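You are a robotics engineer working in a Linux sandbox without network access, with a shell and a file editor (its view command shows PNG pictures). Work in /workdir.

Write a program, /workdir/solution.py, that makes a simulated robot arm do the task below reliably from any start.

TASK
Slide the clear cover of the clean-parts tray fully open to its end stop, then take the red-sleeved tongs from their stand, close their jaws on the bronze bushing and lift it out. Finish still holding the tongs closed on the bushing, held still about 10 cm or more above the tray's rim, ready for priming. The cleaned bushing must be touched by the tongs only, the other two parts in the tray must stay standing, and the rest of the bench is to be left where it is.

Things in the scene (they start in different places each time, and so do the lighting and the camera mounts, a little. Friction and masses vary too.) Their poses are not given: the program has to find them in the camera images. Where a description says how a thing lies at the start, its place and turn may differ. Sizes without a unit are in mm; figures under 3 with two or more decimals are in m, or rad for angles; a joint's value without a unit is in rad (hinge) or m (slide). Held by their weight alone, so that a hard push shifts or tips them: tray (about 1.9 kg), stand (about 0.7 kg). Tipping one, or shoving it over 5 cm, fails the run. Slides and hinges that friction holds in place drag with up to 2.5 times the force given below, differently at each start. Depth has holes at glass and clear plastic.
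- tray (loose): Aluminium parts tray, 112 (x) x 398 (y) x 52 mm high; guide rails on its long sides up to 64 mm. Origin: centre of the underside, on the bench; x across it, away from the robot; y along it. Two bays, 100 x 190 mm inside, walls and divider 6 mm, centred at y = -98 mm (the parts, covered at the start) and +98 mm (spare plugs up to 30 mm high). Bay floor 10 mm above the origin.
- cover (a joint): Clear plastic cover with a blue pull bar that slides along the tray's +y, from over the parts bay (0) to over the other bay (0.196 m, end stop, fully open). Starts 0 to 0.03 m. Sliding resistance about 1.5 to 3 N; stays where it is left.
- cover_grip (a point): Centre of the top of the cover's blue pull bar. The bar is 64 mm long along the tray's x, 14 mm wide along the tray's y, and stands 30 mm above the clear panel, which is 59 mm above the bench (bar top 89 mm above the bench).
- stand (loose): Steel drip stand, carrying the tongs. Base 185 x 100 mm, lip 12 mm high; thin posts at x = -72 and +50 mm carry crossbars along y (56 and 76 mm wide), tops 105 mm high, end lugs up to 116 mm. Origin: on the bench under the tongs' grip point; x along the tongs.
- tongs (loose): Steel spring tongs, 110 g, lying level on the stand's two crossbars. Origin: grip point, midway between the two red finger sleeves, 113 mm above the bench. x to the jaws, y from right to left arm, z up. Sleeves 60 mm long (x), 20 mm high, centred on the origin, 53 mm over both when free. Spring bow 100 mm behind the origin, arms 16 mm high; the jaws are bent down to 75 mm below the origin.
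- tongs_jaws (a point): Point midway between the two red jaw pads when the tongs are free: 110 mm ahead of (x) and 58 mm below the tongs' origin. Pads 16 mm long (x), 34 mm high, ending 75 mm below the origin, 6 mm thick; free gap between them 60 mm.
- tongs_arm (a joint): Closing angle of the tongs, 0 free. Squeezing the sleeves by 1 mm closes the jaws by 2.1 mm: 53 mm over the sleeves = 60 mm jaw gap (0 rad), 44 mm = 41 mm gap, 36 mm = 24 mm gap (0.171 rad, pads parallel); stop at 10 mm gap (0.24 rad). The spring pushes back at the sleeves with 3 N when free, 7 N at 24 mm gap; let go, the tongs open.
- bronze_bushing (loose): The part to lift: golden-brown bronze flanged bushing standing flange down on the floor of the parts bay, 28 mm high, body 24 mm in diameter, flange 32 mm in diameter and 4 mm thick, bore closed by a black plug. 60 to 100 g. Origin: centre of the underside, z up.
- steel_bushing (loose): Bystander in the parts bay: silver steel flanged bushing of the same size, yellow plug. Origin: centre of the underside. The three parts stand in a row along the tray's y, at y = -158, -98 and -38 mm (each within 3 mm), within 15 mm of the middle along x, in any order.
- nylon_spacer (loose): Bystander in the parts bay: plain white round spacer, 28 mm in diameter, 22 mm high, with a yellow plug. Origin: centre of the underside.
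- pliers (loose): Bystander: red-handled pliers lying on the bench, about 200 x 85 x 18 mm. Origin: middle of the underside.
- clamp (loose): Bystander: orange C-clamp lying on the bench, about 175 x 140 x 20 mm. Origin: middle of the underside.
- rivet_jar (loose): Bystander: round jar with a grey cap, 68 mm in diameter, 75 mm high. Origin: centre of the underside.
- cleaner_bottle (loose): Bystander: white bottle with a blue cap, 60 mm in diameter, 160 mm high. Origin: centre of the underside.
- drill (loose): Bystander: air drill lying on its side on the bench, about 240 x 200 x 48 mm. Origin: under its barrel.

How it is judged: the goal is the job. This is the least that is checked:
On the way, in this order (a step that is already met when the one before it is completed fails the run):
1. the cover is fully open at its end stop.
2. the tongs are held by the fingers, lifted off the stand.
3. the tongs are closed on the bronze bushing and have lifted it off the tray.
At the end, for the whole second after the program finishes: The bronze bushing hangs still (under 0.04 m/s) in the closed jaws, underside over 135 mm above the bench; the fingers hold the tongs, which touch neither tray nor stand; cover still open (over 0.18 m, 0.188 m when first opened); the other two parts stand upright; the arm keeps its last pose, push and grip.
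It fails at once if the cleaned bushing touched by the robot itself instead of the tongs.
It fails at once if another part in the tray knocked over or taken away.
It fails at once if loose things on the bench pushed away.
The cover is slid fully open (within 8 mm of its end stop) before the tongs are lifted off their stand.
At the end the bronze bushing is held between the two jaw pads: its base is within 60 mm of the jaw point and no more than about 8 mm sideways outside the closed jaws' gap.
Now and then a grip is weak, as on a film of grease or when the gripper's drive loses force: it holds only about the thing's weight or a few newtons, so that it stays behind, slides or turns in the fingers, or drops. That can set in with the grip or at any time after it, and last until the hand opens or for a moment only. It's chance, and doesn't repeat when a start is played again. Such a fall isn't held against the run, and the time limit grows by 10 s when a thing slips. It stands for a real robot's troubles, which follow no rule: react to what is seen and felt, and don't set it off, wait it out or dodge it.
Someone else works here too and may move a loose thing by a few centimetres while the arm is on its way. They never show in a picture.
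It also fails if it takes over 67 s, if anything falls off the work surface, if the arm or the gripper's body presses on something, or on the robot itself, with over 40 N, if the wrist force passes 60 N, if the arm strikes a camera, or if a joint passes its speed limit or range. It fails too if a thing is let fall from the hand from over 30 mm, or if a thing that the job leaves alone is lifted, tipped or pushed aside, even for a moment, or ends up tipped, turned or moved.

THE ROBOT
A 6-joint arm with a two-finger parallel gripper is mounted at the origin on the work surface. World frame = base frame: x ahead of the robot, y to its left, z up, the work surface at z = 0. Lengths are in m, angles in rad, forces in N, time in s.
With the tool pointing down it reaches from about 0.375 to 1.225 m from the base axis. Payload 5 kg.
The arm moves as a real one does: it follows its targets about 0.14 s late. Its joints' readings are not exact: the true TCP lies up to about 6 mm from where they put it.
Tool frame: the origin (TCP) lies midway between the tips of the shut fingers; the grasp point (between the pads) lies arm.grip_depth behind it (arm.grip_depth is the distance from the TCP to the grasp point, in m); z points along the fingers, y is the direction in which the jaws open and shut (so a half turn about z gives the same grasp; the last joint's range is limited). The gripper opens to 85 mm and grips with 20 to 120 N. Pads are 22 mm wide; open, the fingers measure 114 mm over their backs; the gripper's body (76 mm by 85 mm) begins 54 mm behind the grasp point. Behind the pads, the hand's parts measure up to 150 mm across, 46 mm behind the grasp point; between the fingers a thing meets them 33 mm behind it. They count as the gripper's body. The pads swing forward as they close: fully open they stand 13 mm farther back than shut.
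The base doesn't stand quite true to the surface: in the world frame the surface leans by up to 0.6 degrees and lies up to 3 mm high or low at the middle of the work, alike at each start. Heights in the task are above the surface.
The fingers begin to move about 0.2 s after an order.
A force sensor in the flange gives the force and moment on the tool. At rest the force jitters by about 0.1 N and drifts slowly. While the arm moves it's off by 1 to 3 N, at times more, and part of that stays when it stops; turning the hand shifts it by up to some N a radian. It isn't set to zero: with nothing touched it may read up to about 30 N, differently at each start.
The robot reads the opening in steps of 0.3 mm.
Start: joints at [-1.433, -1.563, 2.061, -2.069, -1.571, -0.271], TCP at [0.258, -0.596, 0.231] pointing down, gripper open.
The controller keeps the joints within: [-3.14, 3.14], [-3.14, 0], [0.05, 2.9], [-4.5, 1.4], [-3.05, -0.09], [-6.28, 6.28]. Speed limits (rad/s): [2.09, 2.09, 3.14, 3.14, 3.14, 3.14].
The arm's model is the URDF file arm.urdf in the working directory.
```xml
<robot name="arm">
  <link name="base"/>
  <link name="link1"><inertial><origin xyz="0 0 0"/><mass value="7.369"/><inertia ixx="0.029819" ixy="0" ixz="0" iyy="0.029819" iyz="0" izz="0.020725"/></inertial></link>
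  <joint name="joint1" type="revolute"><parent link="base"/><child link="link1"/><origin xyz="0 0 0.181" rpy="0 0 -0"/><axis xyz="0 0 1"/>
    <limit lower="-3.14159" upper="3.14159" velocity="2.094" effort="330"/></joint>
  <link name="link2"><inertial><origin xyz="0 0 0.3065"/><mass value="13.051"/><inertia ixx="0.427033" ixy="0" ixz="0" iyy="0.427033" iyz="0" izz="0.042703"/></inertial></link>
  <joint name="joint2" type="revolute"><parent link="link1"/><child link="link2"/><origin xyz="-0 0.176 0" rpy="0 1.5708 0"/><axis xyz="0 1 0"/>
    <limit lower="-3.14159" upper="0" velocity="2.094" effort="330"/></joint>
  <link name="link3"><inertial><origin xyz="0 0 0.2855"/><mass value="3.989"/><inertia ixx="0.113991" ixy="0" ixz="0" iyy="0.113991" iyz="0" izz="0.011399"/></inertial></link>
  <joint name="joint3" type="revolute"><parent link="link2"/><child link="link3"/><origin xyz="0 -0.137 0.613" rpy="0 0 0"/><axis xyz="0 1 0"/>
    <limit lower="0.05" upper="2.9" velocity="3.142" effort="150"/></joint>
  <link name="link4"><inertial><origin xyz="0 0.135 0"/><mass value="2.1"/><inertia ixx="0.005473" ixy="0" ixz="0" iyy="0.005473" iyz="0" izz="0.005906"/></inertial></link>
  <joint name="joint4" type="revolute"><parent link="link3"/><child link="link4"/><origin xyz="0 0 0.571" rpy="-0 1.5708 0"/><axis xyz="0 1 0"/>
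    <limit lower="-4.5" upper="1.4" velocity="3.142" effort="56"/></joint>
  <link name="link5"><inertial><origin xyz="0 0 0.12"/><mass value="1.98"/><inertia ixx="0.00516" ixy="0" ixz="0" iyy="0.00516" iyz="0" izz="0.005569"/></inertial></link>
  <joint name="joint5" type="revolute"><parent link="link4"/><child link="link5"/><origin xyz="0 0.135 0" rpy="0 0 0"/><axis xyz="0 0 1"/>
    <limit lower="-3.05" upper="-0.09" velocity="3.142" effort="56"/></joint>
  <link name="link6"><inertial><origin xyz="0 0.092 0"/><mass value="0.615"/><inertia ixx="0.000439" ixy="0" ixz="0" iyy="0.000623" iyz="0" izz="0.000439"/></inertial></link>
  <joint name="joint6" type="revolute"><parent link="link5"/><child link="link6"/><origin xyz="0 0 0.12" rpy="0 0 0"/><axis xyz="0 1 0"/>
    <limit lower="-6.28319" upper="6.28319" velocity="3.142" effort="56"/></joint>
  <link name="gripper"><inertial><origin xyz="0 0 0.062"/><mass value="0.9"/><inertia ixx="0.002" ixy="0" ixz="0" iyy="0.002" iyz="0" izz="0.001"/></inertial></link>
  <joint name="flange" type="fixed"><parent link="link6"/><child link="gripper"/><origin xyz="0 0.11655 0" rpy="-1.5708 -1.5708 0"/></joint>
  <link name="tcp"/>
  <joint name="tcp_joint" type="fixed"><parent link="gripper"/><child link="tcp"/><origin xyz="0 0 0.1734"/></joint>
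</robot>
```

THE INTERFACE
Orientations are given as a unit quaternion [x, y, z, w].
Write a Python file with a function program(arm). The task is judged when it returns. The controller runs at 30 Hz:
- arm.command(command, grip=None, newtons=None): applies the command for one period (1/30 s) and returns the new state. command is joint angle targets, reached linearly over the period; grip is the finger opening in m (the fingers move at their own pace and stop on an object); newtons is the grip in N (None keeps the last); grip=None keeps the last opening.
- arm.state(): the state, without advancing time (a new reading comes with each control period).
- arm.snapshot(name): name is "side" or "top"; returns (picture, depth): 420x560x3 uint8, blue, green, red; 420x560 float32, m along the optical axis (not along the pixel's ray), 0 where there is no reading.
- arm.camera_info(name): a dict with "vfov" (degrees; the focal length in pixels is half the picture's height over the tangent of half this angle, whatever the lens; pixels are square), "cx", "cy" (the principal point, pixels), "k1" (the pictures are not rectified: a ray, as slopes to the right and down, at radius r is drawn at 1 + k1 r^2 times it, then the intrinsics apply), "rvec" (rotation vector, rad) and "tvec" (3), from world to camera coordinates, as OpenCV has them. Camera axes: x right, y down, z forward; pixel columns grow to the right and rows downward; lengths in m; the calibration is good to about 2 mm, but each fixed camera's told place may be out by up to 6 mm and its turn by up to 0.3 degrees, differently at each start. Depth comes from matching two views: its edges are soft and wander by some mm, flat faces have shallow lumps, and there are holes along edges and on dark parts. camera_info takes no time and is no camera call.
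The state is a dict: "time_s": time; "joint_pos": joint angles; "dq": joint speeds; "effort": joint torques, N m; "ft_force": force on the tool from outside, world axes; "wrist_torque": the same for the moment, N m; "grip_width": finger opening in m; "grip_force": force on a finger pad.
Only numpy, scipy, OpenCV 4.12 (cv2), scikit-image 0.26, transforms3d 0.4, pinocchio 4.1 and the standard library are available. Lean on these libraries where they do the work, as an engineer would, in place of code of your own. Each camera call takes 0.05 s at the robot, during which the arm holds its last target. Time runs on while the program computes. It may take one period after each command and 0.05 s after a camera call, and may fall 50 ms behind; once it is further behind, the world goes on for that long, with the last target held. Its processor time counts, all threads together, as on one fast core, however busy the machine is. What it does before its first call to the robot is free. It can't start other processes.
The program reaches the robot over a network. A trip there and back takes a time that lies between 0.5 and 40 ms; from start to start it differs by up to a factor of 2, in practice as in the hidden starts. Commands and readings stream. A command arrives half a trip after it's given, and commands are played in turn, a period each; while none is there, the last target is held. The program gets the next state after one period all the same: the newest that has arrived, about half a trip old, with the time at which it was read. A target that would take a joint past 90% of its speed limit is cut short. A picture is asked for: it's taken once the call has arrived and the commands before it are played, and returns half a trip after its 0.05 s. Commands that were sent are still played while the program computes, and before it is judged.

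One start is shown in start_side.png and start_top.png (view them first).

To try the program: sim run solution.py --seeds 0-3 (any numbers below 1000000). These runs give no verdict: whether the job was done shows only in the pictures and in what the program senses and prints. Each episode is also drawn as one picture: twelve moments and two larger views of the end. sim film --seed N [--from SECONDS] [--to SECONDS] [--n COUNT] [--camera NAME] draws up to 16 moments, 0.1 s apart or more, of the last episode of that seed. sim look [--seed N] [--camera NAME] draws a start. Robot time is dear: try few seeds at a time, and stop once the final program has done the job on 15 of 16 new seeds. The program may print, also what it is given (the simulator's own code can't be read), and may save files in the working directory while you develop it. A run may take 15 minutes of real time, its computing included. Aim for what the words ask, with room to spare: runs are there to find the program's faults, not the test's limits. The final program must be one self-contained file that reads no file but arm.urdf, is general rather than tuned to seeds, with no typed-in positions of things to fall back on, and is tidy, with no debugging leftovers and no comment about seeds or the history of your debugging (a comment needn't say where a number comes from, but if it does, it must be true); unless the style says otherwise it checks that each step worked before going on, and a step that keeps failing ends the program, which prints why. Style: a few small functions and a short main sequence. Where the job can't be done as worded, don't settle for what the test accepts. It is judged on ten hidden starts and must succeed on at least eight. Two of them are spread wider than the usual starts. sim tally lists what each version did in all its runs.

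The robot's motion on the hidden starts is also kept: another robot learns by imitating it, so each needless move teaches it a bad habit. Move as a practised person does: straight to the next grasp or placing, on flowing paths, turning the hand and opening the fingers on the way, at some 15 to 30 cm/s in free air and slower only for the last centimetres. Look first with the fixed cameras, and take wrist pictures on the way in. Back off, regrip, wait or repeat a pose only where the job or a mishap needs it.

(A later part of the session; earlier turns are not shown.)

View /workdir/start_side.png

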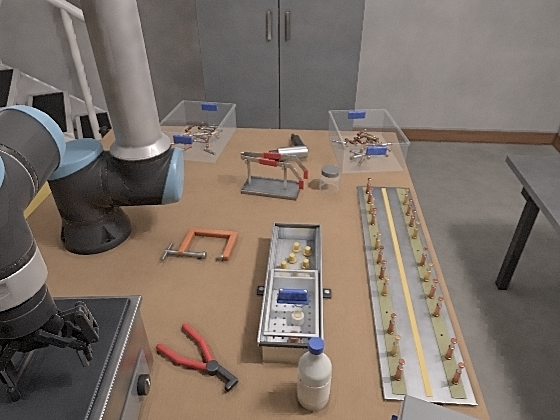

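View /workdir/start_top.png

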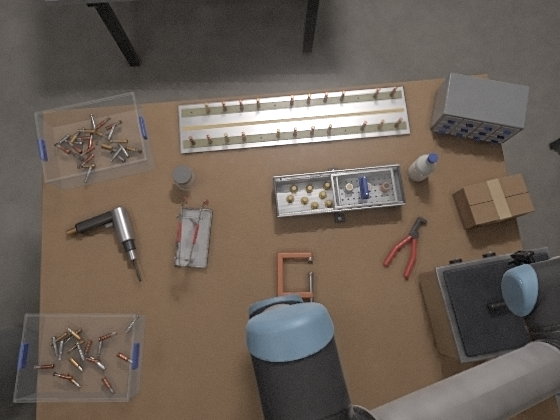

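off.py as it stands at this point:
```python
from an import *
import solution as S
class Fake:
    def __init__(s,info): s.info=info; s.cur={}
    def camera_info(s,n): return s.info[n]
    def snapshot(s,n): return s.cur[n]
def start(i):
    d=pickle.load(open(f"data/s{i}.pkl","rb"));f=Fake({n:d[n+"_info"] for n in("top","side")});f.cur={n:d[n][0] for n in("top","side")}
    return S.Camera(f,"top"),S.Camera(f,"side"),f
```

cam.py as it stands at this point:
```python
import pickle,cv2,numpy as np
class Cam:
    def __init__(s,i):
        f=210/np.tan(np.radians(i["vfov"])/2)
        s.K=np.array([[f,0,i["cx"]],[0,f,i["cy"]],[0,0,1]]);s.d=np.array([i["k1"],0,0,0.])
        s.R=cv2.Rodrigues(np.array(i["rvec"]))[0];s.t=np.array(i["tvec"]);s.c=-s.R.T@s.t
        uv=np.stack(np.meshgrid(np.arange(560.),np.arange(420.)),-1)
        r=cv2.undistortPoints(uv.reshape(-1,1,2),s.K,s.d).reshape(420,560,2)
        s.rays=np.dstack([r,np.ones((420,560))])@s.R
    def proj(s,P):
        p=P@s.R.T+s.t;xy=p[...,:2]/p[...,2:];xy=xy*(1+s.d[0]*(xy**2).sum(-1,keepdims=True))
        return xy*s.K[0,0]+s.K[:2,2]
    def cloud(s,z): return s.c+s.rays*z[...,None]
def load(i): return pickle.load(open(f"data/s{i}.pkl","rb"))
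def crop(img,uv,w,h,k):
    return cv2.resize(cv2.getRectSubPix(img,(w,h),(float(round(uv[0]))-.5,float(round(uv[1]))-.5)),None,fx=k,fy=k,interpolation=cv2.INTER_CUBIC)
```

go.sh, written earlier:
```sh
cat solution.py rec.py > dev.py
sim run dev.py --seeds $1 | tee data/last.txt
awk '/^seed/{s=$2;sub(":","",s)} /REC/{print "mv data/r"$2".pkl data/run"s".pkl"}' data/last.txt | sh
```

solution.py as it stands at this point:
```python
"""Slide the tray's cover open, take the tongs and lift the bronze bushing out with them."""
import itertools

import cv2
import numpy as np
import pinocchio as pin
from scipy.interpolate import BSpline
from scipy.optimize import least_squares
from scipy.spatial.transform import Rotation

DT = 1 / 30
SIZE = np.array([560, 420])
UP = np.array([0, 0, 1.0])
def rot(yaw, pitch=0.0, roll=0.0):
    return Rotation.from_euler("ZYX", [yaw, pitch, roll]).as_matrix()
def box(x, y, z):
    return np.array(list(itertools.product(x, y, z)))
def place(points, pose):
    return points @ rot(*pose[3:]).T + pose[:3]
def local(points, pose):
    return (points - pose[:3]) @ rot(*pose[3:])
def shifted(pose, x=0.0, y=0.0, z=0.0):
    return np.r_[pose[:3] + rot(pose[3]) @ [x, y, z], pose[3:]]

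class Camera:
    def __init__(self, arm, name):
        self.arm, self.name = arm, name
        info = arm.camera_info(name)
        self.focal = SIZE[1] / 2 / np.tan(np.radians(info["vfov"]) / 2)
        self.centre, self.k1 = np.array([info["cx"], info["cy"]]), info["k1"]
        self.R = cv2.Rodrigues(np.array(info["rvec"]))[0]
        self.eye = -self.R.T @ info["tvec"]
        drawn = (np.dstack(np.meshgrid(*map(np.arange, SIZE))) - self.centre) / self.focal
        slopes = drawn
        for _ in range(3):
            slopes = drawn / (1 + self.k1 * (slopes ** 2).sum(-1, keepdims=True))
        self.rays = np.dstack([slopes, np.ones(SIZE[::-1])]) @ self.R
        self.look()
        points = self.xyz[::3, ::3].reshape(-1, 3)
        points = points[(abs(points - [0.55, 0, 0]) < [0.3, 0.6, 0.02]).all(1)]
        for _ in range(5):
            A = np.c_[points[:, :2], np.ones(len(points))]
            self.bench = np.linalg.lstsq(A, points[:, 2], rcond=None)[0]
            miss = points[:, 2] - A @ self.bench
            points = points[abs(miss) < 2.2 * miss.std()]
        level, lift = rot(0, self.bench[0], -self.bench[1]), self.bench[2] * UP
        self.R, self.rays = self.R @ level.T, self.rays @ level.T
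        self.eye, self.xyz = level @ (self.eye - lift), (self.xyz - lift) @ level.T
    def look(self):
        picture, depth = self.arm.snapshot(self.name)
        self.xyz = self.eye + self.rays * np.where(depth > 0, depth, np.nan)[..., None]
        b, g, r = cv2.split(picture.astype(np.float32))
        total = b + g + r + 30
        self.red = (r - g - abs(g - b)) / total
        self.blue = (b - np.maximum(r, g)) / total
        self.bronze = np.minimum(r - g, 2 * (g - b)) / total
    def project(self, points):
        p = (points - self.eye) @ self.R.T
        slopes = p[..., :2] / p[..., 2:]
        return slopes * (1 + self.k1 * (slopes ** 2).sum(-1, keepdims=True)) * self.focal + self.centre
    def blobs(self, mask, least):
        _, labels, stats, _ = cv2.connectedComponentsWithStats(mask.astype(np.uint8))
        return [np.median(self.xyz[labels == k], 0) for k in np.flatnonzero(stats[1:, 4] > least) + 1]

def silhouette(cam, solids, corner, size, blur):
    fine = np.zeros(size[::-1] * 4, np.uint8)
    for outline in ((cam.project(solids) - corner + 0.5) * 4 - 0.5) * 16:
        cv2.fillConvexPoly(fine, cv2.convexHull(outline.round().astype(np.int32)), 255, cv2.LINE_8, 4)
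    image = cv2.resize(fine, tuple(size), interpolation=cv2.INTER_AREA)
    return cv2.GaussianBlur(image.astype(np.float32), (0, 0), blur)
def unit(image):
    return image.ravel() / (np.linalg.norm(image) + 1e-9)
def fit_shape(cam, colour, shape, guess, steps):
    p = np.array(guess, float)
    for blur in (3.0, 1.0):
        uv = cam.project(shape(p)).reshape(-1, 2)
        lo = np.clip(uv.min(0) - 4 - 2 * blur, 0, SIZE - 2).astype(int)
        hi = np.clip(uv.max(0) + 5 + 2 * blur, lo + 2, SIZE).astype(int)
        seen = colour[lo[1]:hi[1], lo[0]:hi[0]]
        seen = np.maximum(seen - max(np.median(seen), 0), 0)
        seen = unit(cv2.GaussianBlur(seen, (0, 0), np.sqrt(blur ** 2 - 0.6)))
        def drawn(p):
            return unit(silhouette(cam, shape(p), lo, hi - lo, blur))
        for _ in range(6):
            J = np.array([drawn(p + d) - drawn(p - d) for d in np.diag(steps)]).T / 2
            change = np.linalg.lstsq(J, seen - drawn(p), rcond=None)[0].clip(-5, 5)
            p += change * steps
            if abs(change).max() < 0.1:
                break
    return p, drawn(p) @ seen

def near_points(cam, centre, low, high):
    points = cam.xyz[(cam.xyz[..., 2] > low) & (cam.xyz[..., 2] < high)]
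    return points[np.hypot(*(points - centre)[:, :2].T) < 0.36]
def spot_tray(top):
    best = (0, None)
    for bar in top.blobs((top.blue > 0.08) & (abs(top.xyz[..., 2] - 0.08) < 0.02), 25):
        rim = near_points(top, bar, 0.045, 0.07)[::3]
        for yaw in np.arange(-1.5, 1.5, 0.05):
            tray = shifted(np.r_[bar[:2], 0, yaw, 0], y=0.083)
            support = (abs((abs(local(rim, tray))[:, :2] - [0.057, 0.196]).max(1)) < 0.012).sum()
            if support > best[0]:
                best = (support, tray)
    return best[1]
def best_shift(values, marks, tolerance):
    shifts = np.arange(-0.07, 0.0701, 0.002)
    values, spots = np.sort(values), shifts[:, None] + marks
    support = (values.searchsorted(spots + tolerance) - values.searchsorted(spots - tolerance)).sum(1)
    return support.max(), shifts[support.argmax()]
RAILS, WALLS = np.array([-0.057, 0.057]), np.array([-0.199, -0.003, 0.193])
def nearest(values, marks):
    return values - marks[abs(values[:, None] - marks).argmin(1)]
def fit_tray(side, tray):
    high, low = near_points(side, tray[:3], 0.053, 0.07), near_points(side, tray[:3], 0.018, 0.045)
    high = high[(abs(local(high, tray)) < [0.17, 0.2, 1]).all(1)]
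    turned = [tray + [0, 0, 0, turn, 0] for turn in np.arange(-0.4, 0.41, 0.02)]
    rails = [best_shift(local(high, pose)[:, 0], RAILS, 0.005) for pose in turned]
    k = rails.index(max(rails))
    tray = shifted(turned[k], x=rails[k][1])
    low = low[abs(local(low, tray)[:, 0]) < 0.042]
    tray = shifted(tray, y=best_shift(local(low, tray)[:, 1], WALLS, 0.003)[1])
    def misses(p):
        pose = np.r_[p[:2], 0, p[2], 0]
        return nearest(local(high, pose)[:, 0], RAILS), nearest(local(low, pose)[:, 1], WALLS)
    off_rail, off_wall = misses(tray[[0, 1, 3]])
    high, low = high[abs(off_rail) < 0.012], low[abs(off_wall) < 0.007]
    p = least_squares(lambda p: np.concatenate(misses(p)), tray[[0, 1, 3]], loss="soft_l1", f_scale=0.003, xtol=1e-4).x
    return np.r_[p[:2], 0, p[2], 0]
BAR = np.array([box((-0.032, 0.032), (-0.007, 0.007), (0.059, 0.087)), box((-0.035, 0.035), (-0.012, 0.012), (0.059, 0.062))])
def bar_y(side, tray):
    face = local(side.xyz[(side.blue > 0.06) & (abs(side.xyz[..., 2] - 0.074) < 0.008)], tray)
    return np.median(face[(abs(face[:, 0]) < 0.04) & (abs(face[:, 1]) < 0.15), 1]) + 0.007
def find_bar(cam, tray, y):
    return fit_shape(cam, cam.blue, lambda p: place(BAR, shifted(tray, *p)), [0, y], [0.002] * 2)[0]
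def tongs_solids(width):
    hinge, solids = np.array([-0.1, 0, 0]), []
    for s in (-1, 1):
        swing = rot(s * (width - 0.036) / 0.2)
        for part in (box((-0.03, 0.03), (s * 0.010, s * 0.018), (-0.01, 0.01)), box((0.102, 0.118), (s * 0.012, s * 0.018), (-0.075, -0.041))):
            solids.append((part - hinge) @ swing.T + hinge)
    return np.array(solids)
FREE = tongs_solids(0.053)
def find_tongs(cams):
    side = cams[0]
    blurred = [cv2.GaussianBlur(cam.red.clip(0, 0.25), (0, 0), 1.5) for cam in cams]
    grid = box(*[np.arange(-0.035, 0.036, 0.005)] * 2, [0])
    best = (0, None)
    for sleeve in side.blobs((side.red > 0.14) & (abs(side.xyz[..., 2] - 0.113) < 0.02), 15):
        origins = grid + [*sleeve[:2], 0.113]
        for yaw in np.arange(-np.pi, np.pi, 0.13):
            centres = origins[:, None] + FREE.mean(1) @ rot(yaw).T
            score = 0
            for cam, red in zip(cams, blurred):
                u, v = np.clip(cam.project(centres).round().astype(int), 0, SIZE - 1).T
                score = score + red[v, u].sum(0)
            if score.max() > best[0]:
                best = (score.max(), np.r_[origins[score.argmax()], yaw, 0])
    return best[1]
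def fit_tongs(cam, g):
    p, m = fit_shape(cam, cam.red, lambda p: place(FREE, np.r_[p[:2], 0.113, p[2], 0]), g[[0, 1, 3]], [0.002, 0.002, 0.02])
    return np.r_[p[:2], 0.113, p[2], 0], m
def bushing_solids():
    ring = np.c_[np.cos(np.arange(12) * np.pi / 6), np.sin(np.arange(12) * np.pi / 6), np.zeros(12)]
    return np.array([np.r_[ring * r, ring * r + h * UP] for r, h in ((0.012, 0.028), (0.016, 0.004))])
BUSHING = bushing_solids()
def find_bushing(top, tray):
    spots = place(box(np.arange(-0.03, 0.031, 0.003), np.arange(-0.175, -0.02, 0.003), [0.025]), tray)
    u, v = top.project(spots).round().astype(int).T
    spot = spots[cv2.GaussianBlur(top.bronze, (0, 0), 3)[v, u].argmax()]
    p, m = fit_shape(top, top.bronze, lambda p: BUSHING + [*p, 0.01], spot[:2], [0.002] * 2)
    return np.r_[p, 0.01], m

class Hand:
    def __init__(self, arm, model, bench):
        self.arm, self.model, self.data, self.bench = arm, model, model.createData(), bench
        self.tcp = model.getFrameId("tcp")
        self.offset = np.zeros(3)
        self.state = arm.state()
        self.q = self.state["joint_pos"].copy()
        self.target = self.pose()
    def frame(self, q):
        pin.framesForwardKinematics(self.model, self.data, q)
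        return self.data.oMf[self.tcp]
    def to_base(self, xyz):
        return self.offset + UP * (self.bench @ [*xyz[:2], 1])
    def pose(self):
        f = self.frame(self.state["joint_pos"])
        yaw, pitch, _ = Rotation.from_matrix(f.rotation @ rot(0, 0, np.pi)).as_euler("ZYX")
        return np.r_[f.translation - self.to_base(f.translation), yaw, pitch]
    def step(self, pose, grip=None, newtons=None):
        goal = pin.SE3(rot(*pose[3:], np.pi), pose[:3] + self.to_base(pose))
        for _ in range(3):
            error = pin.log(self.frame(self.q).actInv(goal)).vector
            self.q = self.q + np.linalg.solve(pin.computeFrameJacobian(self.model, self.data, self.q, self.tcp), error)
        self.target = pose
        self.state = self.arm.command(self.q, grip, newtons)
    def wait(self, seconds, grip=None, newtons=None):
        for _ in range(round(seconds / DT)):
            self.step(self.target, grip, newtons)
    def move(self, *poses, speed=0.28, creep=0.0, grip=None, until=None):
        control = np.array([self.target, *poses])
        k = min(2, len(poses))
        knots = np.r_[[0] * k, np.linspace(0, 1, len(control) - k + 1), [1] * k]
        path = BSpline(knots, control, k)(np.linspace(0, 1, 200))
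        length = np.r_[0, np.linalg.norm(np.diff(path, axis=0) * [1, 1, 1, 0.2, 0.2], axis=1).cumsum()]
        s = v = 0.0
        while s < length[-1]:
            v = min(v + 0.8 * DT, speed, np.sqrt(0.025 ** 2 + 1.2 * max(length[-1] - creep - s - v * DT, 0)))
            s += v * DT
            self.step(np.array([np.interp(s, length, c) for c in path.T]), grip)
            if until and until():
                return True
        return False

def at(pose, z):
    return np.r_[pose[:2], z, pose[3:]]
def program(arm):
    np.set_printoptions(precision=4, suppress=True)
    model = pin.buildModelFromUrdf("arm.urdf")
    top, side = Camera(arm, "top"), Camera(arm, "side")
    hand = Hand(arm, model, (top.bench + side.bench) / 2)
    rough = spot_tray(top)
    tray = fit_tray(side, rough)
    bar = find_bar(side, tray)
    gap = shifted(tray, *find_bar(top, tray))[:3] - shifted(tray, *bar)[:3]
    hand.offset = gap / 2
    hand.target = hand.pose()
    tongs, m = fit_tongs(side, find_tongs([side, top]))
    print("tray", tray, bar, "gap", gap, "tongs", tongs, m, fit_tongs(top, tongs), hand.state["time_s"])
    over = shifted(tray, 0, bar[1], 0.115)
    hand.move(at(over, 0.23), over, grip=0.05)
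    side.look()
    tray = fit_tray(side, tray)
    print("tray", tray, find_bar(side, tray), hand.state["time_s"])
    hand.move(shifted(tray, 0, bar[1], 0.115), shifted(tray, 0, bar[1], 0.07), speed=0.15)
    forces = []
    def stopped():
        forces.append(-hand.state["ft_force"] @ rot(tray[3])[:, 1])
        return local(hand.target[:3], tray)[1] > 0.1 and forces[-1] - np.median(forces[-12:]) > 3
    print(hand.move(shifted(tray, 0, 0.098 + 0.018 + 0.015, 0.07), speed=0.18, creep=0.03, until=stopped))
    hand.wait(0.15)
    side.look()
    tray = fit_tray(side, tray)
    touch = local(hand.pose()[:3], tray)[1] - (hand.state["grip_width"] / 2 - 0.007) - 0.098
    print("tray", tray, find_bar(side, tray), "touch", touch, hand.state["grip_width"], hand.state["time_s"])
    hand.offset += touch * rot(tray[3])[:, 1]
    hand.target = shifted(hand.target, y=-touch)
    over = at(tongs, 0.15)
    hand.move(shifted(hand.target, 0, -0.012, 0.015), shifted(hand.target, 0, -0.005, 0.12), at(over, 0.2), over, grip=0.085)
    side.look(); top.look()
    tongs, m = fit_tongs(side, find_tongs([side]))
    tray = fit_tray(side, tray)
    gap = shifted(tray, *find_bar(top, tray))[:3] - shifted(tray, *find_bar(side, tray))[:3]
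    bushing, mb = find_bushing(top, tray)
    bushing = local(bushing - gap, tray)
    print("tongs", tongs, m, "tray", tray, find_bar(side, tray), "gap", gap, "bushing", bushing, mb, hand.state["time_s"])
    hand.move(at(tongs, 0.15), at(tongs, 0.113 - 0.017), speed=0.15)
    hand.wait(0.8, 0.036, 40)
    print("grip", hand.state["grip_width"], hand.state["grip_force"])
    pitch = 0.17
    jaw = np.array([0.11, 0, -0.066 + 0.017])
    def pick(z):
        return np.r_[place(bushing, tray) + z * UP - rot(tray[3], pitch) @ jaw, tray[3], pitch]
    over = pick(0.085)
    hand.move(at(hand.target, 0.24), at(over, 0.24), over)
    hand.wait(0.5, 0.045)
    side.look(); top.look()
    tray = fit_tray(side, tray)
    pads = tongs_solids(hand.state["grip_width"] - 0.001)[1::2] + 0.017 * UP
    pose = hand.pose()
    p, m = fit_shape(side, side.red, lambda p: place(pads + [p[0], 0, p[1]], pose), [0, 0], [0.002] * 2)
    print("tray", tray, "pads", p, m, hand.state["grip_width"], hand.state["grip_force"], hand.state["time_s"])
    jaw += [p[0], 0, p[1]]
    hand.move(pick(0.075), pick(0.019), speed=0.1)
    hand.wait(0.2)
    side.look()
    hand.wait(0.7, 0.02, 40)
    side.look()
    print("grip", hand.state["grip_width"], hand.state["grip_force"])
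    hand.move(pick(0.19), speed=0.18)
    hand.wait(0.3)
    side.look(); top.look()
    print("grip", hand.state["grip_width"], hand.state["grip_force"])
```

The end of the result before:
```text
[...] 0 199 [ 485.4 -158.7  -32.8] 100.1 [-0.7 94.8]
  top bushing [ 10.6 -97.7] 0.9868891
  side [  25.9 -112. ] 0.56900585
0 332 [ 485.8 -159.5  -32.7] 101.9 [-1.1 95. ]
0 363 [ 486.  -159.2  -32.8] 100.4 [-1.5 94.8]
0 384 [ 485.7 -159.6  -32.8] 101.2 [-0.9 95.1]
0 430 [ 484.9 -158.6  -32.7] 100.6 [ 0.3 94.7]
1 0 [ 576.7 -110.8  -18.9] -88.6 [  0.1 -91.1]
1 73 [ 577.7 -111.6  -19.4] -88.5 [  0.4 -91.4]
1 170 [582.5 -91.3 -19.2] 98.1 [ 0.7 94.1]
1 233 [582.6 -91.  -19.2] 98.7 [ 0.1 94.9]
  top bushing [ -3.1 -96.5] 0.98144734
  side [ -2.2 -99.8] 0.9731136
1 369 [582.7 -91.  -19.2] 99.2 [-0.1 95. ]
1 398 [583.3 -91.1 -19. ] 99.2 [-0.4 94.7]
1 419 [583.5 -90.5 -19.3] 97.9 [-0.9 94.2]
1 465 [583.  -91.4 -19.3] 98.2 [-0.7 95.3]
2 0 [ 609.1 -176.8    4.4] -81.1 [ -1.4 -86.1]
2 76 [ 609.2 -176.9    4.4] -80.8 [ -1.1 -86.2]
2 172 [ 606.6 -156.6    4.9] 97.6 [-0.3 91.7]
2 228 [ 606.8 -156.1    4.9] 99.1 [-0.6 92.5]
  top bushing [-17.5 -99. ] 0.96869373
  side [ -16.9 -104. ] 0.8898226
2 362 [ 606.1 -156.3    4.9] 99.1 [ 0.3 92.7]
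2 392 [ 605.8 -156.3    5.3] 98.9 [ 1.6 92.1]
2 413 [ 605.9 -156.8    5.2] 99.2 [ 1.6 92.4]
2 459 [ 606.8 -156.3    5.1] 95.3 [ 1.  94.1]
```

```bash
cd /workdir; python3 - <<'E'
s=open("solution.py").read()
a=s.index("    def move(self");
s=s[:a]+'''    def move(self, *poses, speed=0.28, creep=0.0, grip=None, until=None):
        control = np.array([self.target, *poses])
        k = min(2, len(poses))
        knots = np.r_[[0] * k, np.linspace(0, 1, len(control) - k + 1), [1] * k]
        path = BSpline(knots, control, k)(np.linspace(0, 1, 300))
        steps = np.diff(path, axis=0) * [1, 1, 1, 0.2, 0.2]
        ds = np.linalg.norm(steps, axis=1) + 1e-9
        s = ds.cumsum()
        bend = np.linalg.norm(np.gradient(steps / ds[:, None], axis=0), axis=1) / ds
        v2 = np.minimum(speed ** 2, 2 * ACCEL / (bend + 1e-9))
        v2[0] = v2[s >= s[-1] - creep] = CREEP ** 2
        gain = 2 * ACCEL * s
        v2 = np.minimum.accumulate(v2 - gain) + gain
        v2 = np.minimum.accumulate((v2 + gain)[::-1])[::-1] - gain
        times = np.r_[0, (ds / np.sqrt(v2)).cumsum()]
        for t in np.arange(DT, times[-1] + DT, DT):
            self.step(np.array([np.interp(t, times, c) for c in path.T]), grip)
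            if until and until():
                return True
        return False
ACCEL, CREEP = 0.7, 0.025
def at(pose, z):
    return np.r_[pose[:2], z, pose[3:]]
def program(arm):
    np.set_printoptions(precision=4, suppress=True, linewidth=200)
    model = pin.buildModelFromUrdf("arm.urdf")
    top, side = Camera(arm, "top"), Camera(arm, "side")
    hand = Hand(arm, model, (top.bench + side.bench) / 2)
    tray = fit_tray(side, spot_tray(top))
    y = bar_y(side, tray)
    hand.offset = (shifted(tray, *find_bar(top, tray, y)) - shifted(tray, 0, y))[:3] / 2
    hand.target = hand.pose()
    tongs, m = fit_tongs(side, find_tongs([side, top]))
    print("tray", tray, y, "off", hand.offset, "tongs", tongs, m)
    over = shifted(tray, 0, y, 0.115)
    hand.move(at(over, 0.23), over, grip=0.044)
    side.look()
    new = fit_tray(side, tray)
    print(" tray moved", new - tray)
    if abs(new - tray).max() > 0.015: tray = new
    else: tray[:3] = new[:3]
    forces = []
    def stopped():
        forces.append(-hand.state["ft_force"] @ rot(tray[3])[:, 1])
        return local(hand.target[:3], tray)[1] > 0.103 and forces[-1] - np.median(forces[-10:]) > 2
    felt = hand.move(shifted(tray, 0, y, 0.115), shifted(tray, 0, y, 0.074), shifted(tray, 0, y + 0.015, 0.074), shifted(tray, 0, 0.098 + 0.015 + 0.010, 0.066), speed=0.18, creep=0.022, until=stopped)
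    hand.wait(0.15)
    side.look()
    new = fit_tray(side, tray)
    print(" felt", felt, "tray moved", new - tray, bar_y(side, new))
    tray = new
    touch = local(hand.pose()[:3], tray)[1] - (hand.state["grip_width"] / 2 - 0.007) - 0.098
    print(" touch", touch)
    hand.offset += touch * rot(tray[3])[:, 1]
    hand.target = shifted(hand.target, y=-touch)
    over = at(tongs, 0.15)
    hand.move(shifted(hand.target, 0, -0.012, 0.015), shifted(hand.target, 0, -0.005, 0.12), at(over, 0.2), over, grip=0.085)
    side.look(); top.look()
    new, m = fit_tongs(side, find_tongs([side]))
    print(" tongs moved", new - tongs, m)
    tongs = new
    new = fit_tray(side, tray)
    print(" tray moved", new - tray, bar_y(side, new))
    tray = new
    bushing, mb = find_bushing(top, tray)
    bushing = local(bushing, tray) - [*find_bar(top, tray, 0.098), 0] + [0, 0.098, 0]
    print(" bushing", bushing, mb)
    hand.move(at(tongs, 0.15), at(tongs, 0.113 - 0.017), speed=0.15)
    hand.wait(0.8, 0.036, 40)
    print(" grip", hand.state["grip_width"], hand.state["grip_force"])
    pitch = 0.17
    jaw = np.array([0.11, 0, -0.066 + 0.017])
    def pick(z):
        return np.r_[place(bushing, tray) + z * UP - rot(tray[3], pitch) @ jaw, tray[3], pitch]
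    over = pick(0.085)
    hand.move(at(hand.target, 0.13), at(hand.target, 0.21), at(over, 0.21), over)
    hand.wait(0.5, 0.045)
    side.look()
    new = fit_tray(side, tray)
    print(" tray moved", new - tray)
    tray = new
    pads = tongs_solids(hand.state["grip_width"] - 0.001)[1::2] + 0.017 * UP
    pose = hand.pose()
    p, m = fit_shape(side, side.red, lambda p: place(pads + [p[0], 0, p[1]], pose), [0, 0], [0.002] * 2)
    print(" pads", p, m, hand.state["grip_width"], hand.state["grip_force"])
    jaw += [p[0], 0, p[1]]
    hand.move(pick(0.075), pick(0.019), speed=0.1)
    hand.wait(0.2)
    side.look()
    hand.wait(0.7, 0.02, 40)
    print(" grip", hand.state["grip_width"], hand.state["grip_force"])
    hand.move(pick(0.19), speed=0.18)
    hand.wait(0.3)
    side.look()
    print(" grip", hand.state["grip_width"], hand.state["grip_force"])
'''
open("solution.py","w").write(s)
E
sh go.sh 3-10; sim tally
```

```text
seed 3: ran (17.32 s, 0.08 s of it while the program computed)
  peaks (forces smoothed over 0.04 s; joint_speed as a share of its limit): {'wrist_N': 13.22, 'joint_speed': 0.27}
  printed:
    tray [ 0.6047 -0.226   0.     -0.1937  0.    ] -0.08265276310752939 off [-0.0018 -0.0036  0.    ] tongs [ 0.5283  0.3121  0.113  -0.4005  0.    ] 0.94067276
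     tray moved [-0.0002  0.0006  0.      0.0036  0.    ]
     felt True tray moved [0.0009 0.0033 0.     0.002  0.    ] 0.09860778212481966
     touch -0.0003249007481949673
     tongs moved [ 0.0002  0.0006  0.     -0.0019  0.    ] 0.92614114
     tray moved [ 0.0001  0.0007  0.     -0.0003  0.    ] 0.09738182750334043
     bushing [-0.0103 -0.1581  0.01  ] 0.9805351
     grip 0.036332 8.414007425308228
     tray moved [ 0.0003 -0.      0.     -0.0012  0.    ]
     pads [-0.0016 -0.0001] 0.93004906 0.045122 4.518689097894821
     grip 0.035160000000000004 42.04361379146576
     grip 0.035160000000000004 41.984699964523315
    REC 375155 t=16.0
seed 4: ran (16.99 s, 0.07 s of it while the program computed)
  peaks (forces smoothed over 0.04 s; joint_speed as a share of its limit): {'wrist_N': 11.95, 'joint_speed': 0.29}
  printed:
    tray [ 0.5535 -0.1278  0.     -0.0006  0.    ] -0.07828121016581828 off [-0.0016  0.0001  0.    ] tongs [ 0.4686  0.2927  0.113  -0.0008  0.    ] 0.96385354
     tray moved [-0.0003 -0.0017  0.      0.0055  0.    ]
     felt True tray moved [0.0004 0.0051 0.     0.0019 0.    ] 0.09873260662963287
     touch 0.0011558802741505197
     tongs moved [ 0.0003 -0.0002  0.      0.0006  0.    ] 0.9702407
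     tray moved [-0.0003  0.0007  0.     -0.0002  0.    ] 0.09595401811938498
     bushing [-0.0154 -0.1557  0.01  ] 0.9857031
     grip 0.036332 8.57673391699791
     tray moved [ 0.0004 -0.0003  0.      0.003   0.    ]
     pads [ 0.0009 -0.0045] 0.930061 0.045122 4.722743798629381
     grip 0.035160000000000004 42.367697954177856
     grip 0.035160000000000004 42.25113809108734
    REC 583989 t=15.7
seed 5: ran (16.56 s, 0.09 s of it while the program computed)
  peaks (forces smoothed over 0.04 s; joint_speed as a share of its limit): {'wrist_N': 13.79, 'joint_speed': 0.26}
  printed:
    tray [ 0.6399 -0.0253  0.     -0.029   0.    ] -0.09617458855540552 off [-0.0009 -0.0001  0.    ] tongs [0.4631 0.2476 0.113  0.2846 0.    ] 0.88271564
     tray moved [ 0.0001  0.0003  0.     -0.      0.    ]
     felt True tray moved [-0.0001  0.0029  0.      0.0022  0.    ] 0.09893339668444902
     touch 0.0018529874125163964
     tongs moved [ 0.     -0.0015  0.      0.0142  0.    ] 0.8840324
     tray moved [ 0.0002  0.0012  0.     -0.0006  0.    ] 0.09639040783670247
     bushing [ 0.0108 -0.1556  0.01  ] 0.98275685
     grip 0.036332 8.521559983491898
     tray moved [-0.0001  0.0004  0.      0.0008  0.    ]
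     pads [ 0.0018 -0.0052] 0.86256754 0.045122 4.6611299570213305
     grip 0.035160000000000004 42.70257353782654
     grip 0.035160000000000004 42.579079270362854
    REC 134127 t=15.2
seed 6: ran (16.14 s, 0.08 s of it while the program computed)
  peaks (forces smoothed over 0.04 s; joint_speed as a share of its limit): {'wrist_N': 12.74, 'joint_speed': 0.33}
  printed:
    tray [ 0.5089 -0.1647  0.     -0.5648  0.    ] -0.07664048656354058 off [-0.0037 -0.0008  0.    ] tongs [ 0.5206  0.2322  0.113  -0.2644  0.    ] 0.9447299
     tray moved [ 0.     -0.0004  0.     -0.0017  0.    ]
     felt True tray moved [ 0.0016  0.0033  0.     -0.0009  0.    ] 0.09455126891649708
     touch 0.0006483586898599486
     tongs moved [ 0.     -0.0007  0.      0.0002  0.    ] 0.9342147
     tray moved [ 0.0001 -0.0004  0.      0.0022  0.    ] 0.09820449195109449
     bushing [-0.0054 -0.1563  0.01  ] 0.98984057
     grip 0.036332 8.2101970911026
     tray moved [ 0.0002 -0.      0.     -0.0003  0.    ]
     pads [-0.002  -0.0012] 0.93713474 0.045122 4.512277342728339
     grip 0.034867 42.37915277481079
     grip 0.034867 42.24535346031189
    REC 683372 t=14.8
seed 7: ran (18.05 s, 0.06 s of it while the program computed)
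  peaks (forces smoothed over 0.04 s; joint_speed as a share of its limit): {'wrist_N': 15.41, 'joint_speed': 0.26}
  printed:
    tray [ 0.6034 -0.2413  0.      0.1021  0.    ] -0.08038017968614289 off [ 0.0016 -0.0002  0.    ] tongs [ 0.513   0.4058  0.113  -0.5413  0.    ] 0.96382916
     tray moved [-0.0005  0.0004  0.      0.0057  0.    ]
     felt True tray moved [ 0.0005  0.0027  0.     -0.0006  0.    ] 0.09785664287020429
     touch 0.0007918250469308025
     tongs moved [ 0.     -0.0001  0.      0.0009  0.    ] 0.96051043
     tray moved [-0.0001  0.0008  0.      0.0009  0.    ] 0.09779476034633829
     bushing [-0.0165 -0.0964  0.01  ] 0.9837496
     grip 0.036332 8.78949522972107
     tray moved [-0.0003 -0.      0.      0.0034  0.    ]
     pads [-0.0027 -0.0061] 0.848905 0.045122 4.5277477585477754
     grip 0.035160000000000004 41.667882800102234
     grip 0.035160000000000004 41.627326011657715
    REC 173061 t=16.7
seed 8: ran (16.43 s, 0.07 s of it while the program computed)
  peaks (forces smoothed over 0.04 s; joint_speed as a share of its limit): {'wrist_N': 11.42, 'joint_speed': 0.27}
  printed:
    tray [ 0.5843 -0.0827  0.     -0.0801  0.    ] -0.08599650615164371 off [-0.0013  0.001   0.    ] tongs [ 0.4948  0.2736  0.113  -0.3993  0.    ] 0.9621936
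     tray moved [-0.0004 -0.      0.      0.0039  0.    ]
     felt True tray moved [0.0005 0.0024 0.     0.0031 0.    ] 0.10005956527604636
     touch 0.004804030338446494
     tongs moved [ 0.0002  0.0016  0.     -0.0103  0.    ] 0.9612222
     tray moved [-0.      0.0011  0.     -0.0014  0.    ] 0.09967506547418946
     bushing [-0.0029 -0.0988  0.01  ] 0.9787706
     grip 0.036332 8.099476397037506
     tray moved [ 0.0001 -0.0002  0.      0.0017  0.    ]
     pads [-0.0019 -0.0026] 0.9056469 0.045122 4.570166163321119
     grip 0.035160000000000004 42.17733442783356
     grip 0.035160000000000004 42.09479212760925
    REC 525295 t=15.1
seed 9: ran (16.84 s, 0.06 s of it while the program computed)
  peaks (forces smoothed over 0.04 s; joint_speed as a share of its limit): {'wrist_N': 12.25, 'joint_speed': 0.29}
  printed:
    tray [ 0.5854 -0.1159  0.      0.0809  0.    ] -0.08786105497999327 off [ 0.0043 -0.0003  0.    ] tongs [ 0.4202  0.355   0.113  -0.0957  0.    ] 0.93962157
     tray moved [ 0.0002  0.0005  0.     -0.      0.    ]
     felt True tray moved [0.0002 0.0035 0.     0.0011 0.    ] 0.09927174110847016
     touch -0.0007368848690034319
     tongs moved [-0.     -0.0012  0.      0.0069  0.    ] 0.92648256
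     tray moved [-0.0003  0.001   0.      0.0005  0.    ] 0.0970393170690696
     bushing [-0.0106 -0.0365  0.01  ] 0.9715829
     grip 0.036332 8.309127241373062
     tray moved [-0.0004 -0.0002  0.      0.0055  0.    ]
     pads [ 0.0015 -0.0071] 0.8411559 0.045122 4.58602322061779
     grip 0.035160000000000004 41.85574293136597
     grip 0.035160000000000004 41.831785440444946
    REC 659683 t=15.5
seed 10: ran (20.35 s, 0.11 s of it while the program computed)
  peaks (forces smoothed over 0.04 s; joint_speed as a share of its limit): {'wrist_N': 14.16, 'joint_speed': 0.28}
  printed:
    tray [ 0.6376 -0.0641  0.     -0.0679  0.    ] -0.07215421887278738 off [-0.0001 -0.0037  0.    ] tongs [ 0.4254  0.2296  0.113  -0.6842  0.    ] 0.9339272
     tray moved [-0.      0.0004  0.     -0.0019  0.    ]
     felt True tray moved [-0.0001  0.0032  0.      0.      0.    ] 0.09643381521134929
     touch -0.0005593706631732698
     tongs moved [0.0021 0.0002 0.     2.693  0.    ] 0.7559411
     tray moved [-0.0002  0.0001  0.     -0.0004  0.    ] 0.09550449373054377
     bushing [ 0.0106 -0.0403  0.01  ] 0.9879785
     grip 0.036625000000000005 18.333238698542118
     tray moved [-0.0005  0.0001  0.      0.0095  0.    ]
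     pads [ 0.0121 -0.0608] 0.8094823 0.045122 5.429323995485902
     grip 0.030472000000000003 35.04805337637663
     grip 0.030472000000000003 35.06119430065155
    REC 642615 t=19.0
seed 3 drawn, picture: /workdir/pics/film_19_3.png
seed 4 drawn, picture: /workdir/pics/film_19_4.png
seed 5 drawn, picture: /workdir/pics/film_19_5.png
seed 6 drawn, picture: /workdir/pics/film_19_6.png
seed 7 drawn, picture: /workdir/pics/film_19_7.png
seed 8 drawn, picture: /workdir/pics/film_19_8.png
seed 9 drawn, picture: /workdir/pics/film_19_9.png
seed 10 drawn, picture: /workdir/pics/film_19_10.png
8 run
version 1, grab.py: 8 runs, on seeds 0-7; peak wrist force 0 N, highest fall 0 mm, largest shift of a thing to be left alone 0 mm
version 2, dev.py: 3 runs, on seeds 0-2; peak wrist force 15 N, highest fall 0 mm, largest shift of a thing to be left alone 21 mm
version 3, dev.py: 8 runs, on seeds 3-10; peak wrist force 15 N, highest fall 0 mm, largest shift of a thing to be left alone 4 mm
The program as it stands hasn't run.
```

```bash
cd /workdir; cat > an4.py <<'E'
from off import *
from cam import crop
rows=[]
for s in range(3,11):
    r=load(s);f=Fake(r["info"]);f.cur={n:x for n,k,x in r["snaps"][:2]};side=S.Camera(f,"side")
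    sn=[x for x in r["snaps"] if x[0]=="side"];row=[]
    for j in(3,4,5,6):
        n,k,x=sn[j];p=fk(r["log"][k-1][0])+([.02,0,-.04] if j==3 else [.065,0,-.04])
        row.append(crop(x[0],side.project(p),120 if j>3 else 80,110 if j>3 else 110,2))
    rows.append(np.hstack(row))
cv2.imwrite("pics/a.png",np.hstack([np.vstack(rows[:4]),np.vstack(rows[4:])]))
np.set_printoptions(precision=1,suppress=True,linewidth=220)
for s,yaw in((3,-.19),(4,0),(5,-.03),(6,-.56),(7,.1),(8,-.08)):
    r=load(s);a,b=r["snaps"][2][1],r["snaps"][3][1];R=S.rot(yaw);f0=r["log"][a+5][2]["ft_force"];F=np.array([(st["ft_force"]-f0)@R for q,g,st in r["log"]])
    print(s);print(np.c_[F[a+5:b-12:4].T,F[b-12:b].T])
E
python3 an4.py
```

View /workdir/pics/a.png

```text
3
[[  0.   -0.5  -0.9  -1.   -0.5  -1.3  -0.8  -0.   -0.9   0.4   0.5   0.5  -0.5  -0.5  -0.5   0.   -0.8  -0.4  -0.2  -0.5  -1.8  -0.7  -0.8  -0.6  -0.5]
 [  0.    0.4  -0.9  -0.8  -4.4  -3.4  -3.2  -2.8  -2.7  -3.8  -2.1  -2.2  -2.9  -2.5  -2.4  -2.6  -2.3  -2.2  -2.3  -2.1 -11.1  -6.7  -6.5  -6.1  -6. ]
 [  0.   -0.7  -1.9  -2.2   2.5   1.9   2.8   2.8   1.4   2.7   1.8   1.4   1.5   1.8   1.2   1.7   1.6   1.6   1.6   1.1   1.6   1.2   2.    2.3   2.4]]
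4
[[ 0.   0.6  0.9  1.8  0.2  0.1 -0.2 -0.3  0.1  0.4  0.6  1.   0.6  0.6  0.6  0.1 -0.   0.4 -0.2 -0.6 -0.8 -1.2  0.9  0.6  0.1  0.2 -0.2]
 [ 0.   0.2 -1.  -1.4 -4.2 -3.6 -3.9 -5.3 -4.1 -4.8 -2.3 -2.7 -3.3 -3.4 -3.1 -3.1 -2.7 -2.8 -2.4 -2.7 -2.4 -2.7 -7.9 -7.2 -7.2 -6.5 -6.9]
 [ 0.   1.4 -0.4 -0.8  3.5  3.6  3.9  3.   1.9  1.4  2.1  1.9  1.8  2.3  1.8  1.9  1.8  1.8  2.4  2.8  3.8  4.7  1.4  2.7  3.8  4.2  4.2]]
5
[[ 0.   1.2  1.2  1.1 -0.1 -0.6  1.1  2.4  0.3  1.9 -0.4  0.9  1.3  1.4  1.3  0.9  1.   0.9  0.9  0.9  1.1  1.2  1.2  0.3  0.4  0.9  0.9]
 [ 0.   0.   0.5 -1.7 -4.7 -4.7 -4.7 -4.8 -4.  -4.2 -3.9 -1.9 -2.7 -3.7 -4.  -3.8 -3.6 -3.9 -3.6 -3.8 -4.  -4.3 -9.5 -8.9 -8.8 -8.2 -7.8]
 [ 0.   0.4 -1.7 -2.3  3.7  3.8  4.5  4.3  3.5  3.   3.5  2.3  2.7  3.2  2.2  2.4  2.1  2.3  2.1  2.6  2.1  2.5  2.   3.4  3.6  4.1  4.6]]
6
[[  0.    0.1  -0.2  -0.5  -1.5  -0.2  -1.    0.7  -1.    0.5   0.8   0.1   0.3  -0.2  -0.1   0.1   0.1  -0.3   0.1   0.   -0.2  -1.7  -0.6  -0.3  -0.3  -0.4]
 [  0.   -0.8  -1.4  -1.5  -2.1  -4.   -2.9  -4.8  -3.5  -3.6  -1.   -2.9  -2.3  -2.1  -2.1  -2.8  -3.2  -2.9  -2.9  -2.8  -2.8 -14.   -8.6  -8.6  -8.4  -8.1]
 [  0.   -1.5  -3.4  -2.4   1.3   0.7   1.9  -0.4   0.3   0.8  -0.4   0.2   0.    0.1  -0.2  -0.4  -0.1   0.1   0.4   0.2   0.2   3.9   2.4   2.9   3.3   3.4]]
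7
[[  0.   -0.2   0.2  -0.   -1.6  -0.1   0.5   0.1  -0.2  -0.5   0.8   0.7   0.9  -0.1   0.2   0.3   0.6  -0.   -0.2  -0.2  -0.9  -0.6  -0.2  -0.2  -0.2]
 [  0.   -0.4  -1.1  -2.3  -4.7  -2.7  -5.5  -4.4  -6.3  -4.6  -3.9  -3.3  -3.7  -3.5  -3.7  -4.   -3.9  -3.9  -3.7  -3.7 -12.8  -8.3  -9.1  -8.6  -8.5]
 [  0.   -0.   -2.3  -1.4   4.9   3.4   4.    3.7   3.7   2.5   3.    2.7   2.5   2.8   2.2   2.9   3.2   2.7   3.3   2.7   2.2   1.6   1.9   2.8   2.9]]
8
[[ 0.  -0.3 -0.6 -0.4 -0.4  0.6  0.5 -0.7 -0.8 -0.4  0.   0.6  0.1  0.3 -0.1 -0.4 -0.4  0.4 -0.1  0.4 -0.1 -0.1 -0.8 -0.4 -0.7 -0.3 -0.2]
 [ 0.  -0.2 -0.9 -1.2 -5.5 -5.4 -4.3 -4.1 -4.7 -4.6 -4.9 -3.5 -3.5 -4.  -4.3 -4.  -4.  -4.1 -4.1 -3.7 -3.6 -3.7 -6.4 -7.7 -8.1 -7.6 -7.3]
 [ 0.  -0.6 -0.9 -1.6  2.2  1.8  2.4  2.3  3.1  1.9  2.7  2.1  1.4  1.9  2.   2.1  1.9  1.9  2.1  2.   1.8  1.7  3.8  2.1  2.5  3.4  3.9]]
```

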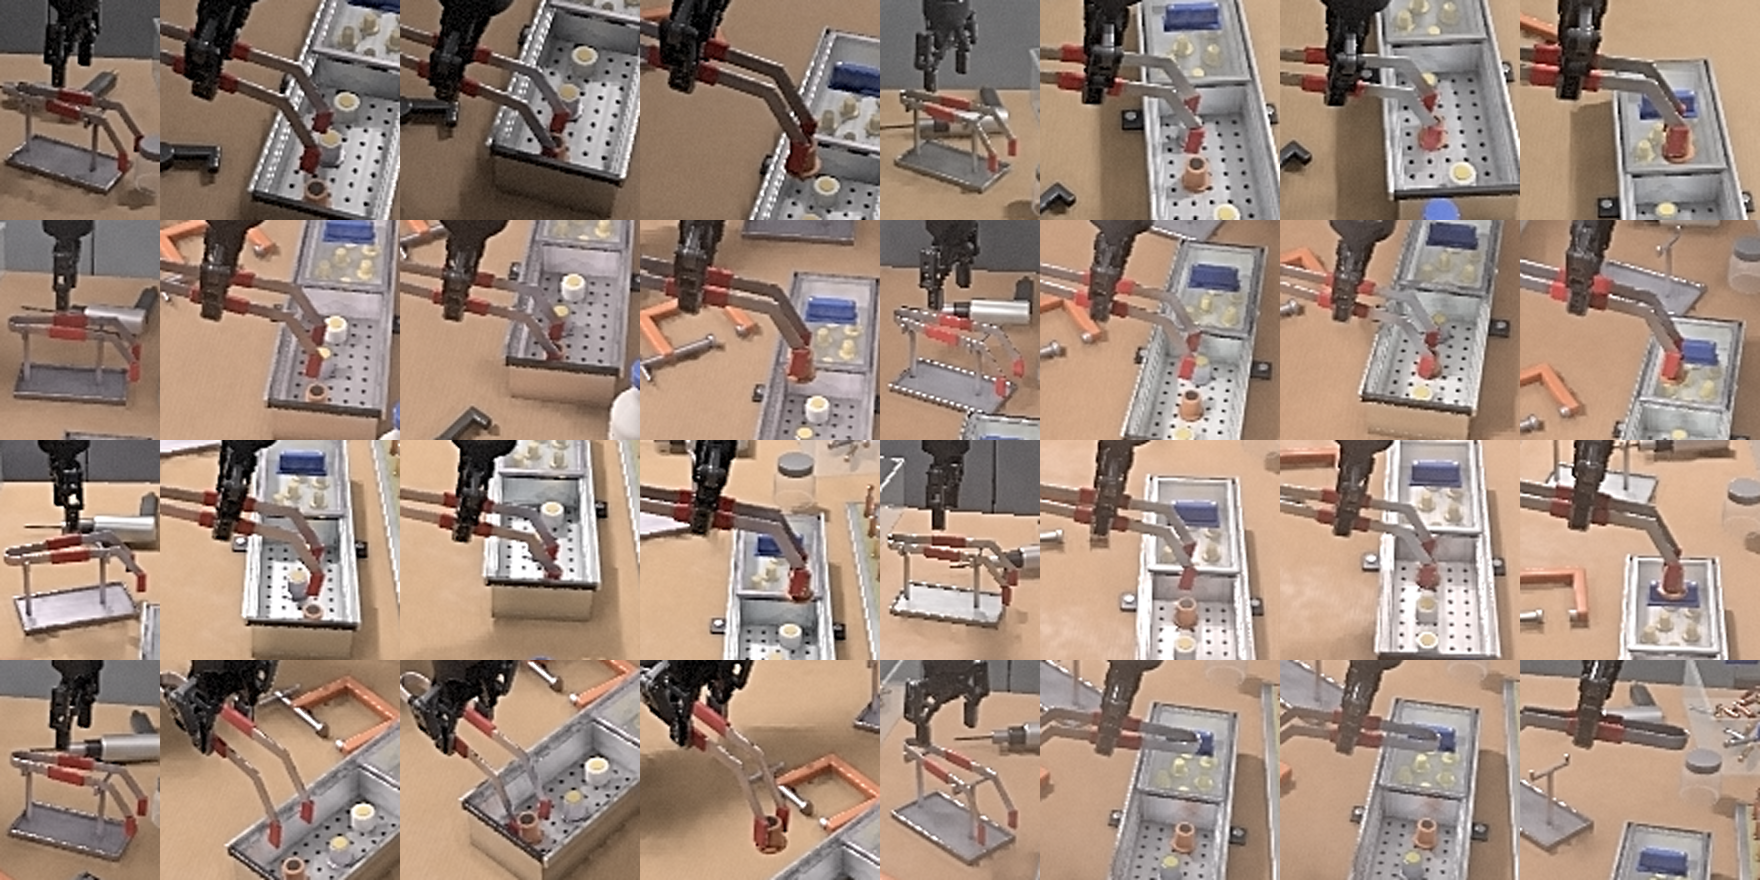

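```bash
cd /workdir; cat > an5.py <<'E'
from off import *
np.set_printoptions(precision=1,suppress=True,linewidth=200)
def pads(top_z,width):
    P=S.tongs_solids(width).copy();z=P[1::2,:,2];z[z>-.05]=top_z;return P
res={}
for s in range(0,11):
    r=load(s);f=Fake(r["info"]);f.cur={n:x for n,k,x in r["snaps"][:2]};top,side=S.Camera(f,"top"),S.Camera(f,"side");tray=S.fit_tray(side,S.spot_tray(top))
    y=S.bar_y(side,tray);gap=(S.shifted(tray,*S.find_bar(top,tray,y))-S.shifted(tray,0,y))[:3];top.eye=top.eye-gap
    g,m=S.fit_tongs(side,S.find_tongs([side,top]))
    # sleeves only, then pads only
    p,_=S.fit_shape(side,side.red,lambda p:S.place(S.FREE[0::2],g+[p[0],p[1],0,0,0]),[0,0],[.002]*2);g2=g+[*p,0,0,0]
    for tz in(-.041,-.044,-.047,-.05):
        p,m=S.fit_shape(side,side.red,lambda p:S.place(pads(tz,.053)[1::2]+[p[0],0,p[1]],g2),[0,0],[.002]*2);res.setdefault(tz,[]).append([*p*1e3,m*100])
    for j in(4,5,6):
        n,k,x=r["snaps"][j];f.cur[n]=x;cam=top if n=="top" else side;cam.look()
        if j==4: tray=S.fit_tray(side,tray)
        L=S.local(cam.xyz,tray);bay=(abs(L[...,0])<.045)&(abs(L[...,1]+.098)<.097)&(L[...,2]<.052)
        col=np.where(bay,cam.bronze,0)
        spots=S.box(np.arange(-0.03, 0.031, 0.003), np.arange(-0.175, -0.02, 0.003), [0.025]);u,v=cam.project(S.place(spots,tray)).round().astype(int).T
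        sp=spots[cv2.GaussianBlur(col,(0,0),3)[v,u].argmax()]
        p,m=S.fit_shape(cam,col,lambda p:S.place(S.BUSHING+[*p,.01],tray),sp[:2],[.002]*2)
        Q=L[bay&(col>.6*cv2.GaussianBlur(col,(0,0),1.5).max())]
        print(s if j==4 else "",n,p*1e3,"%.2f"%m,np.median(Q,0)*1e3,len(Q),end=" | ")
    print()
for k,v in res.items(): print(k,np.median(v,0),np.std(v,0))
E
python3 an5.py
```

```text
0 side [ 10.8 -99.6] 0.83 [  17.9 -106.2   24.5] 79 |  top [ 12.5 -97.9] 0.99 [  7.7 -96.3  28.4] 70 |  side [ 10.8 -99.8] 0.82 [  17.2 -107.5   25.9] 78 | 
1 side [ -2.1 -99.8] 0.97 [   0.6 -104.5   21.2] 105 |  top [ -3.6 -95.6] 0.98 [ -8.1 -95.1  23.8] 53 |  side [  -1.8 -100.3] 0.97 [   0.4 -104.4   22.2] 101 | 
2 side [ -17.  -103.9] 0.89 [ -18.2 -109.4   20.5] 96 |  top [-15.3 -98.9] 0.97 [-18.4 -95.4  25.8] 63 |  side [ -16.5 -105. ] 0.88 [ -18.  -109.9   20. ] 90 | 
3 side [ -10.9 -152.4] 0.81 [  -6.3 -167.1   37.3] 93 |  top [ -10.  -159.5] 0.98 [ -14.5 -156.2   29.6] 64 |  side [ -11.3 -152.3] 0.84 [  -6.6 -166.    34.7] 92 | 
4 side [ -14.5 -147.4] 0.82 [ -11.6 -162.    37. ] 77 |  top [ -14. -156.] 0.99 [ -16.3 -153.5   24. ] 69 |  side [ -14.7 -148.2] 0.85 [ -11.9 -164.1   35.8] 85 | 
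5 side [  12.8 -143.9] 0.74 [  11.9 -161.8   33.7] 65 |  top [  12.9 -155.2] 0.98 [  10.7 -154.6   18.2] 62 |  side [  13.7 -140.8] 0.74 [  10.3 -168.    38.5] 72 | 
6 side [  -8.6 -154.5] 0.92 [  -1.3 -160.2   27.2] 101 |  top [  -7.2 -155.8] 0.99 [ -10.6 -153.7   25.4] 76 |  side [  -9.7 -154.2] 0.93 [  -1.  -160.    28.5] 100 | 
7 side [-15.  -99.9] 0.97 [ -17.  -106.8   22.3] 133 |  top [-15.3 -97. ] 0.98 [-18.6 -93.   30.6] 66 |  side [ -15.  -100.1] 0.97 [ -17.1 -106.5   22.6] 133 | 
8 side [  -1.6 -103.5] 0.97 [  -1.2 -107.9   20.2] 121 |  top [ -0.7 -98.4] 0.98 [ -2.3 -97.7  19.9] 66 |  side [  -2.1 -102.7] 0.97 [  -0.7 -108.1   21.9] 121 | 
9 side [ -8.7 -40.9] 0.93 [ -8.3 -45.9  18.8] 101 |  top [ -8.9 -36.2] 0.97 [-12.4 -35.5  22.3] 78 |  side [ -8.8 -40.2] 0.94 [ -8.6 -45.8  20.1] 97 | 
10 side [ 11.3 -46.9] 0.98 [ 11.2 -49.7  22.1] 106 |  top [ 12.9 -37.3] 0.99 [  8.7 -35.6  28.6] 57 |  side [ 11.1 -45.9] 0.98 [ 11.5 -49.   21.8] 104 | 
-0.041 [-0.2 -0.4 95.8] [1.  0.8 4.8]
-0.044 [-0.2  1.  96.8] [1.  0.6 5. ]
-0.047 [-0.2  2.5 96.9] [1.  0.6 5.2]
-0.05 [-0.2  3.8 96.5] [0.9 0.7 5.5]
```

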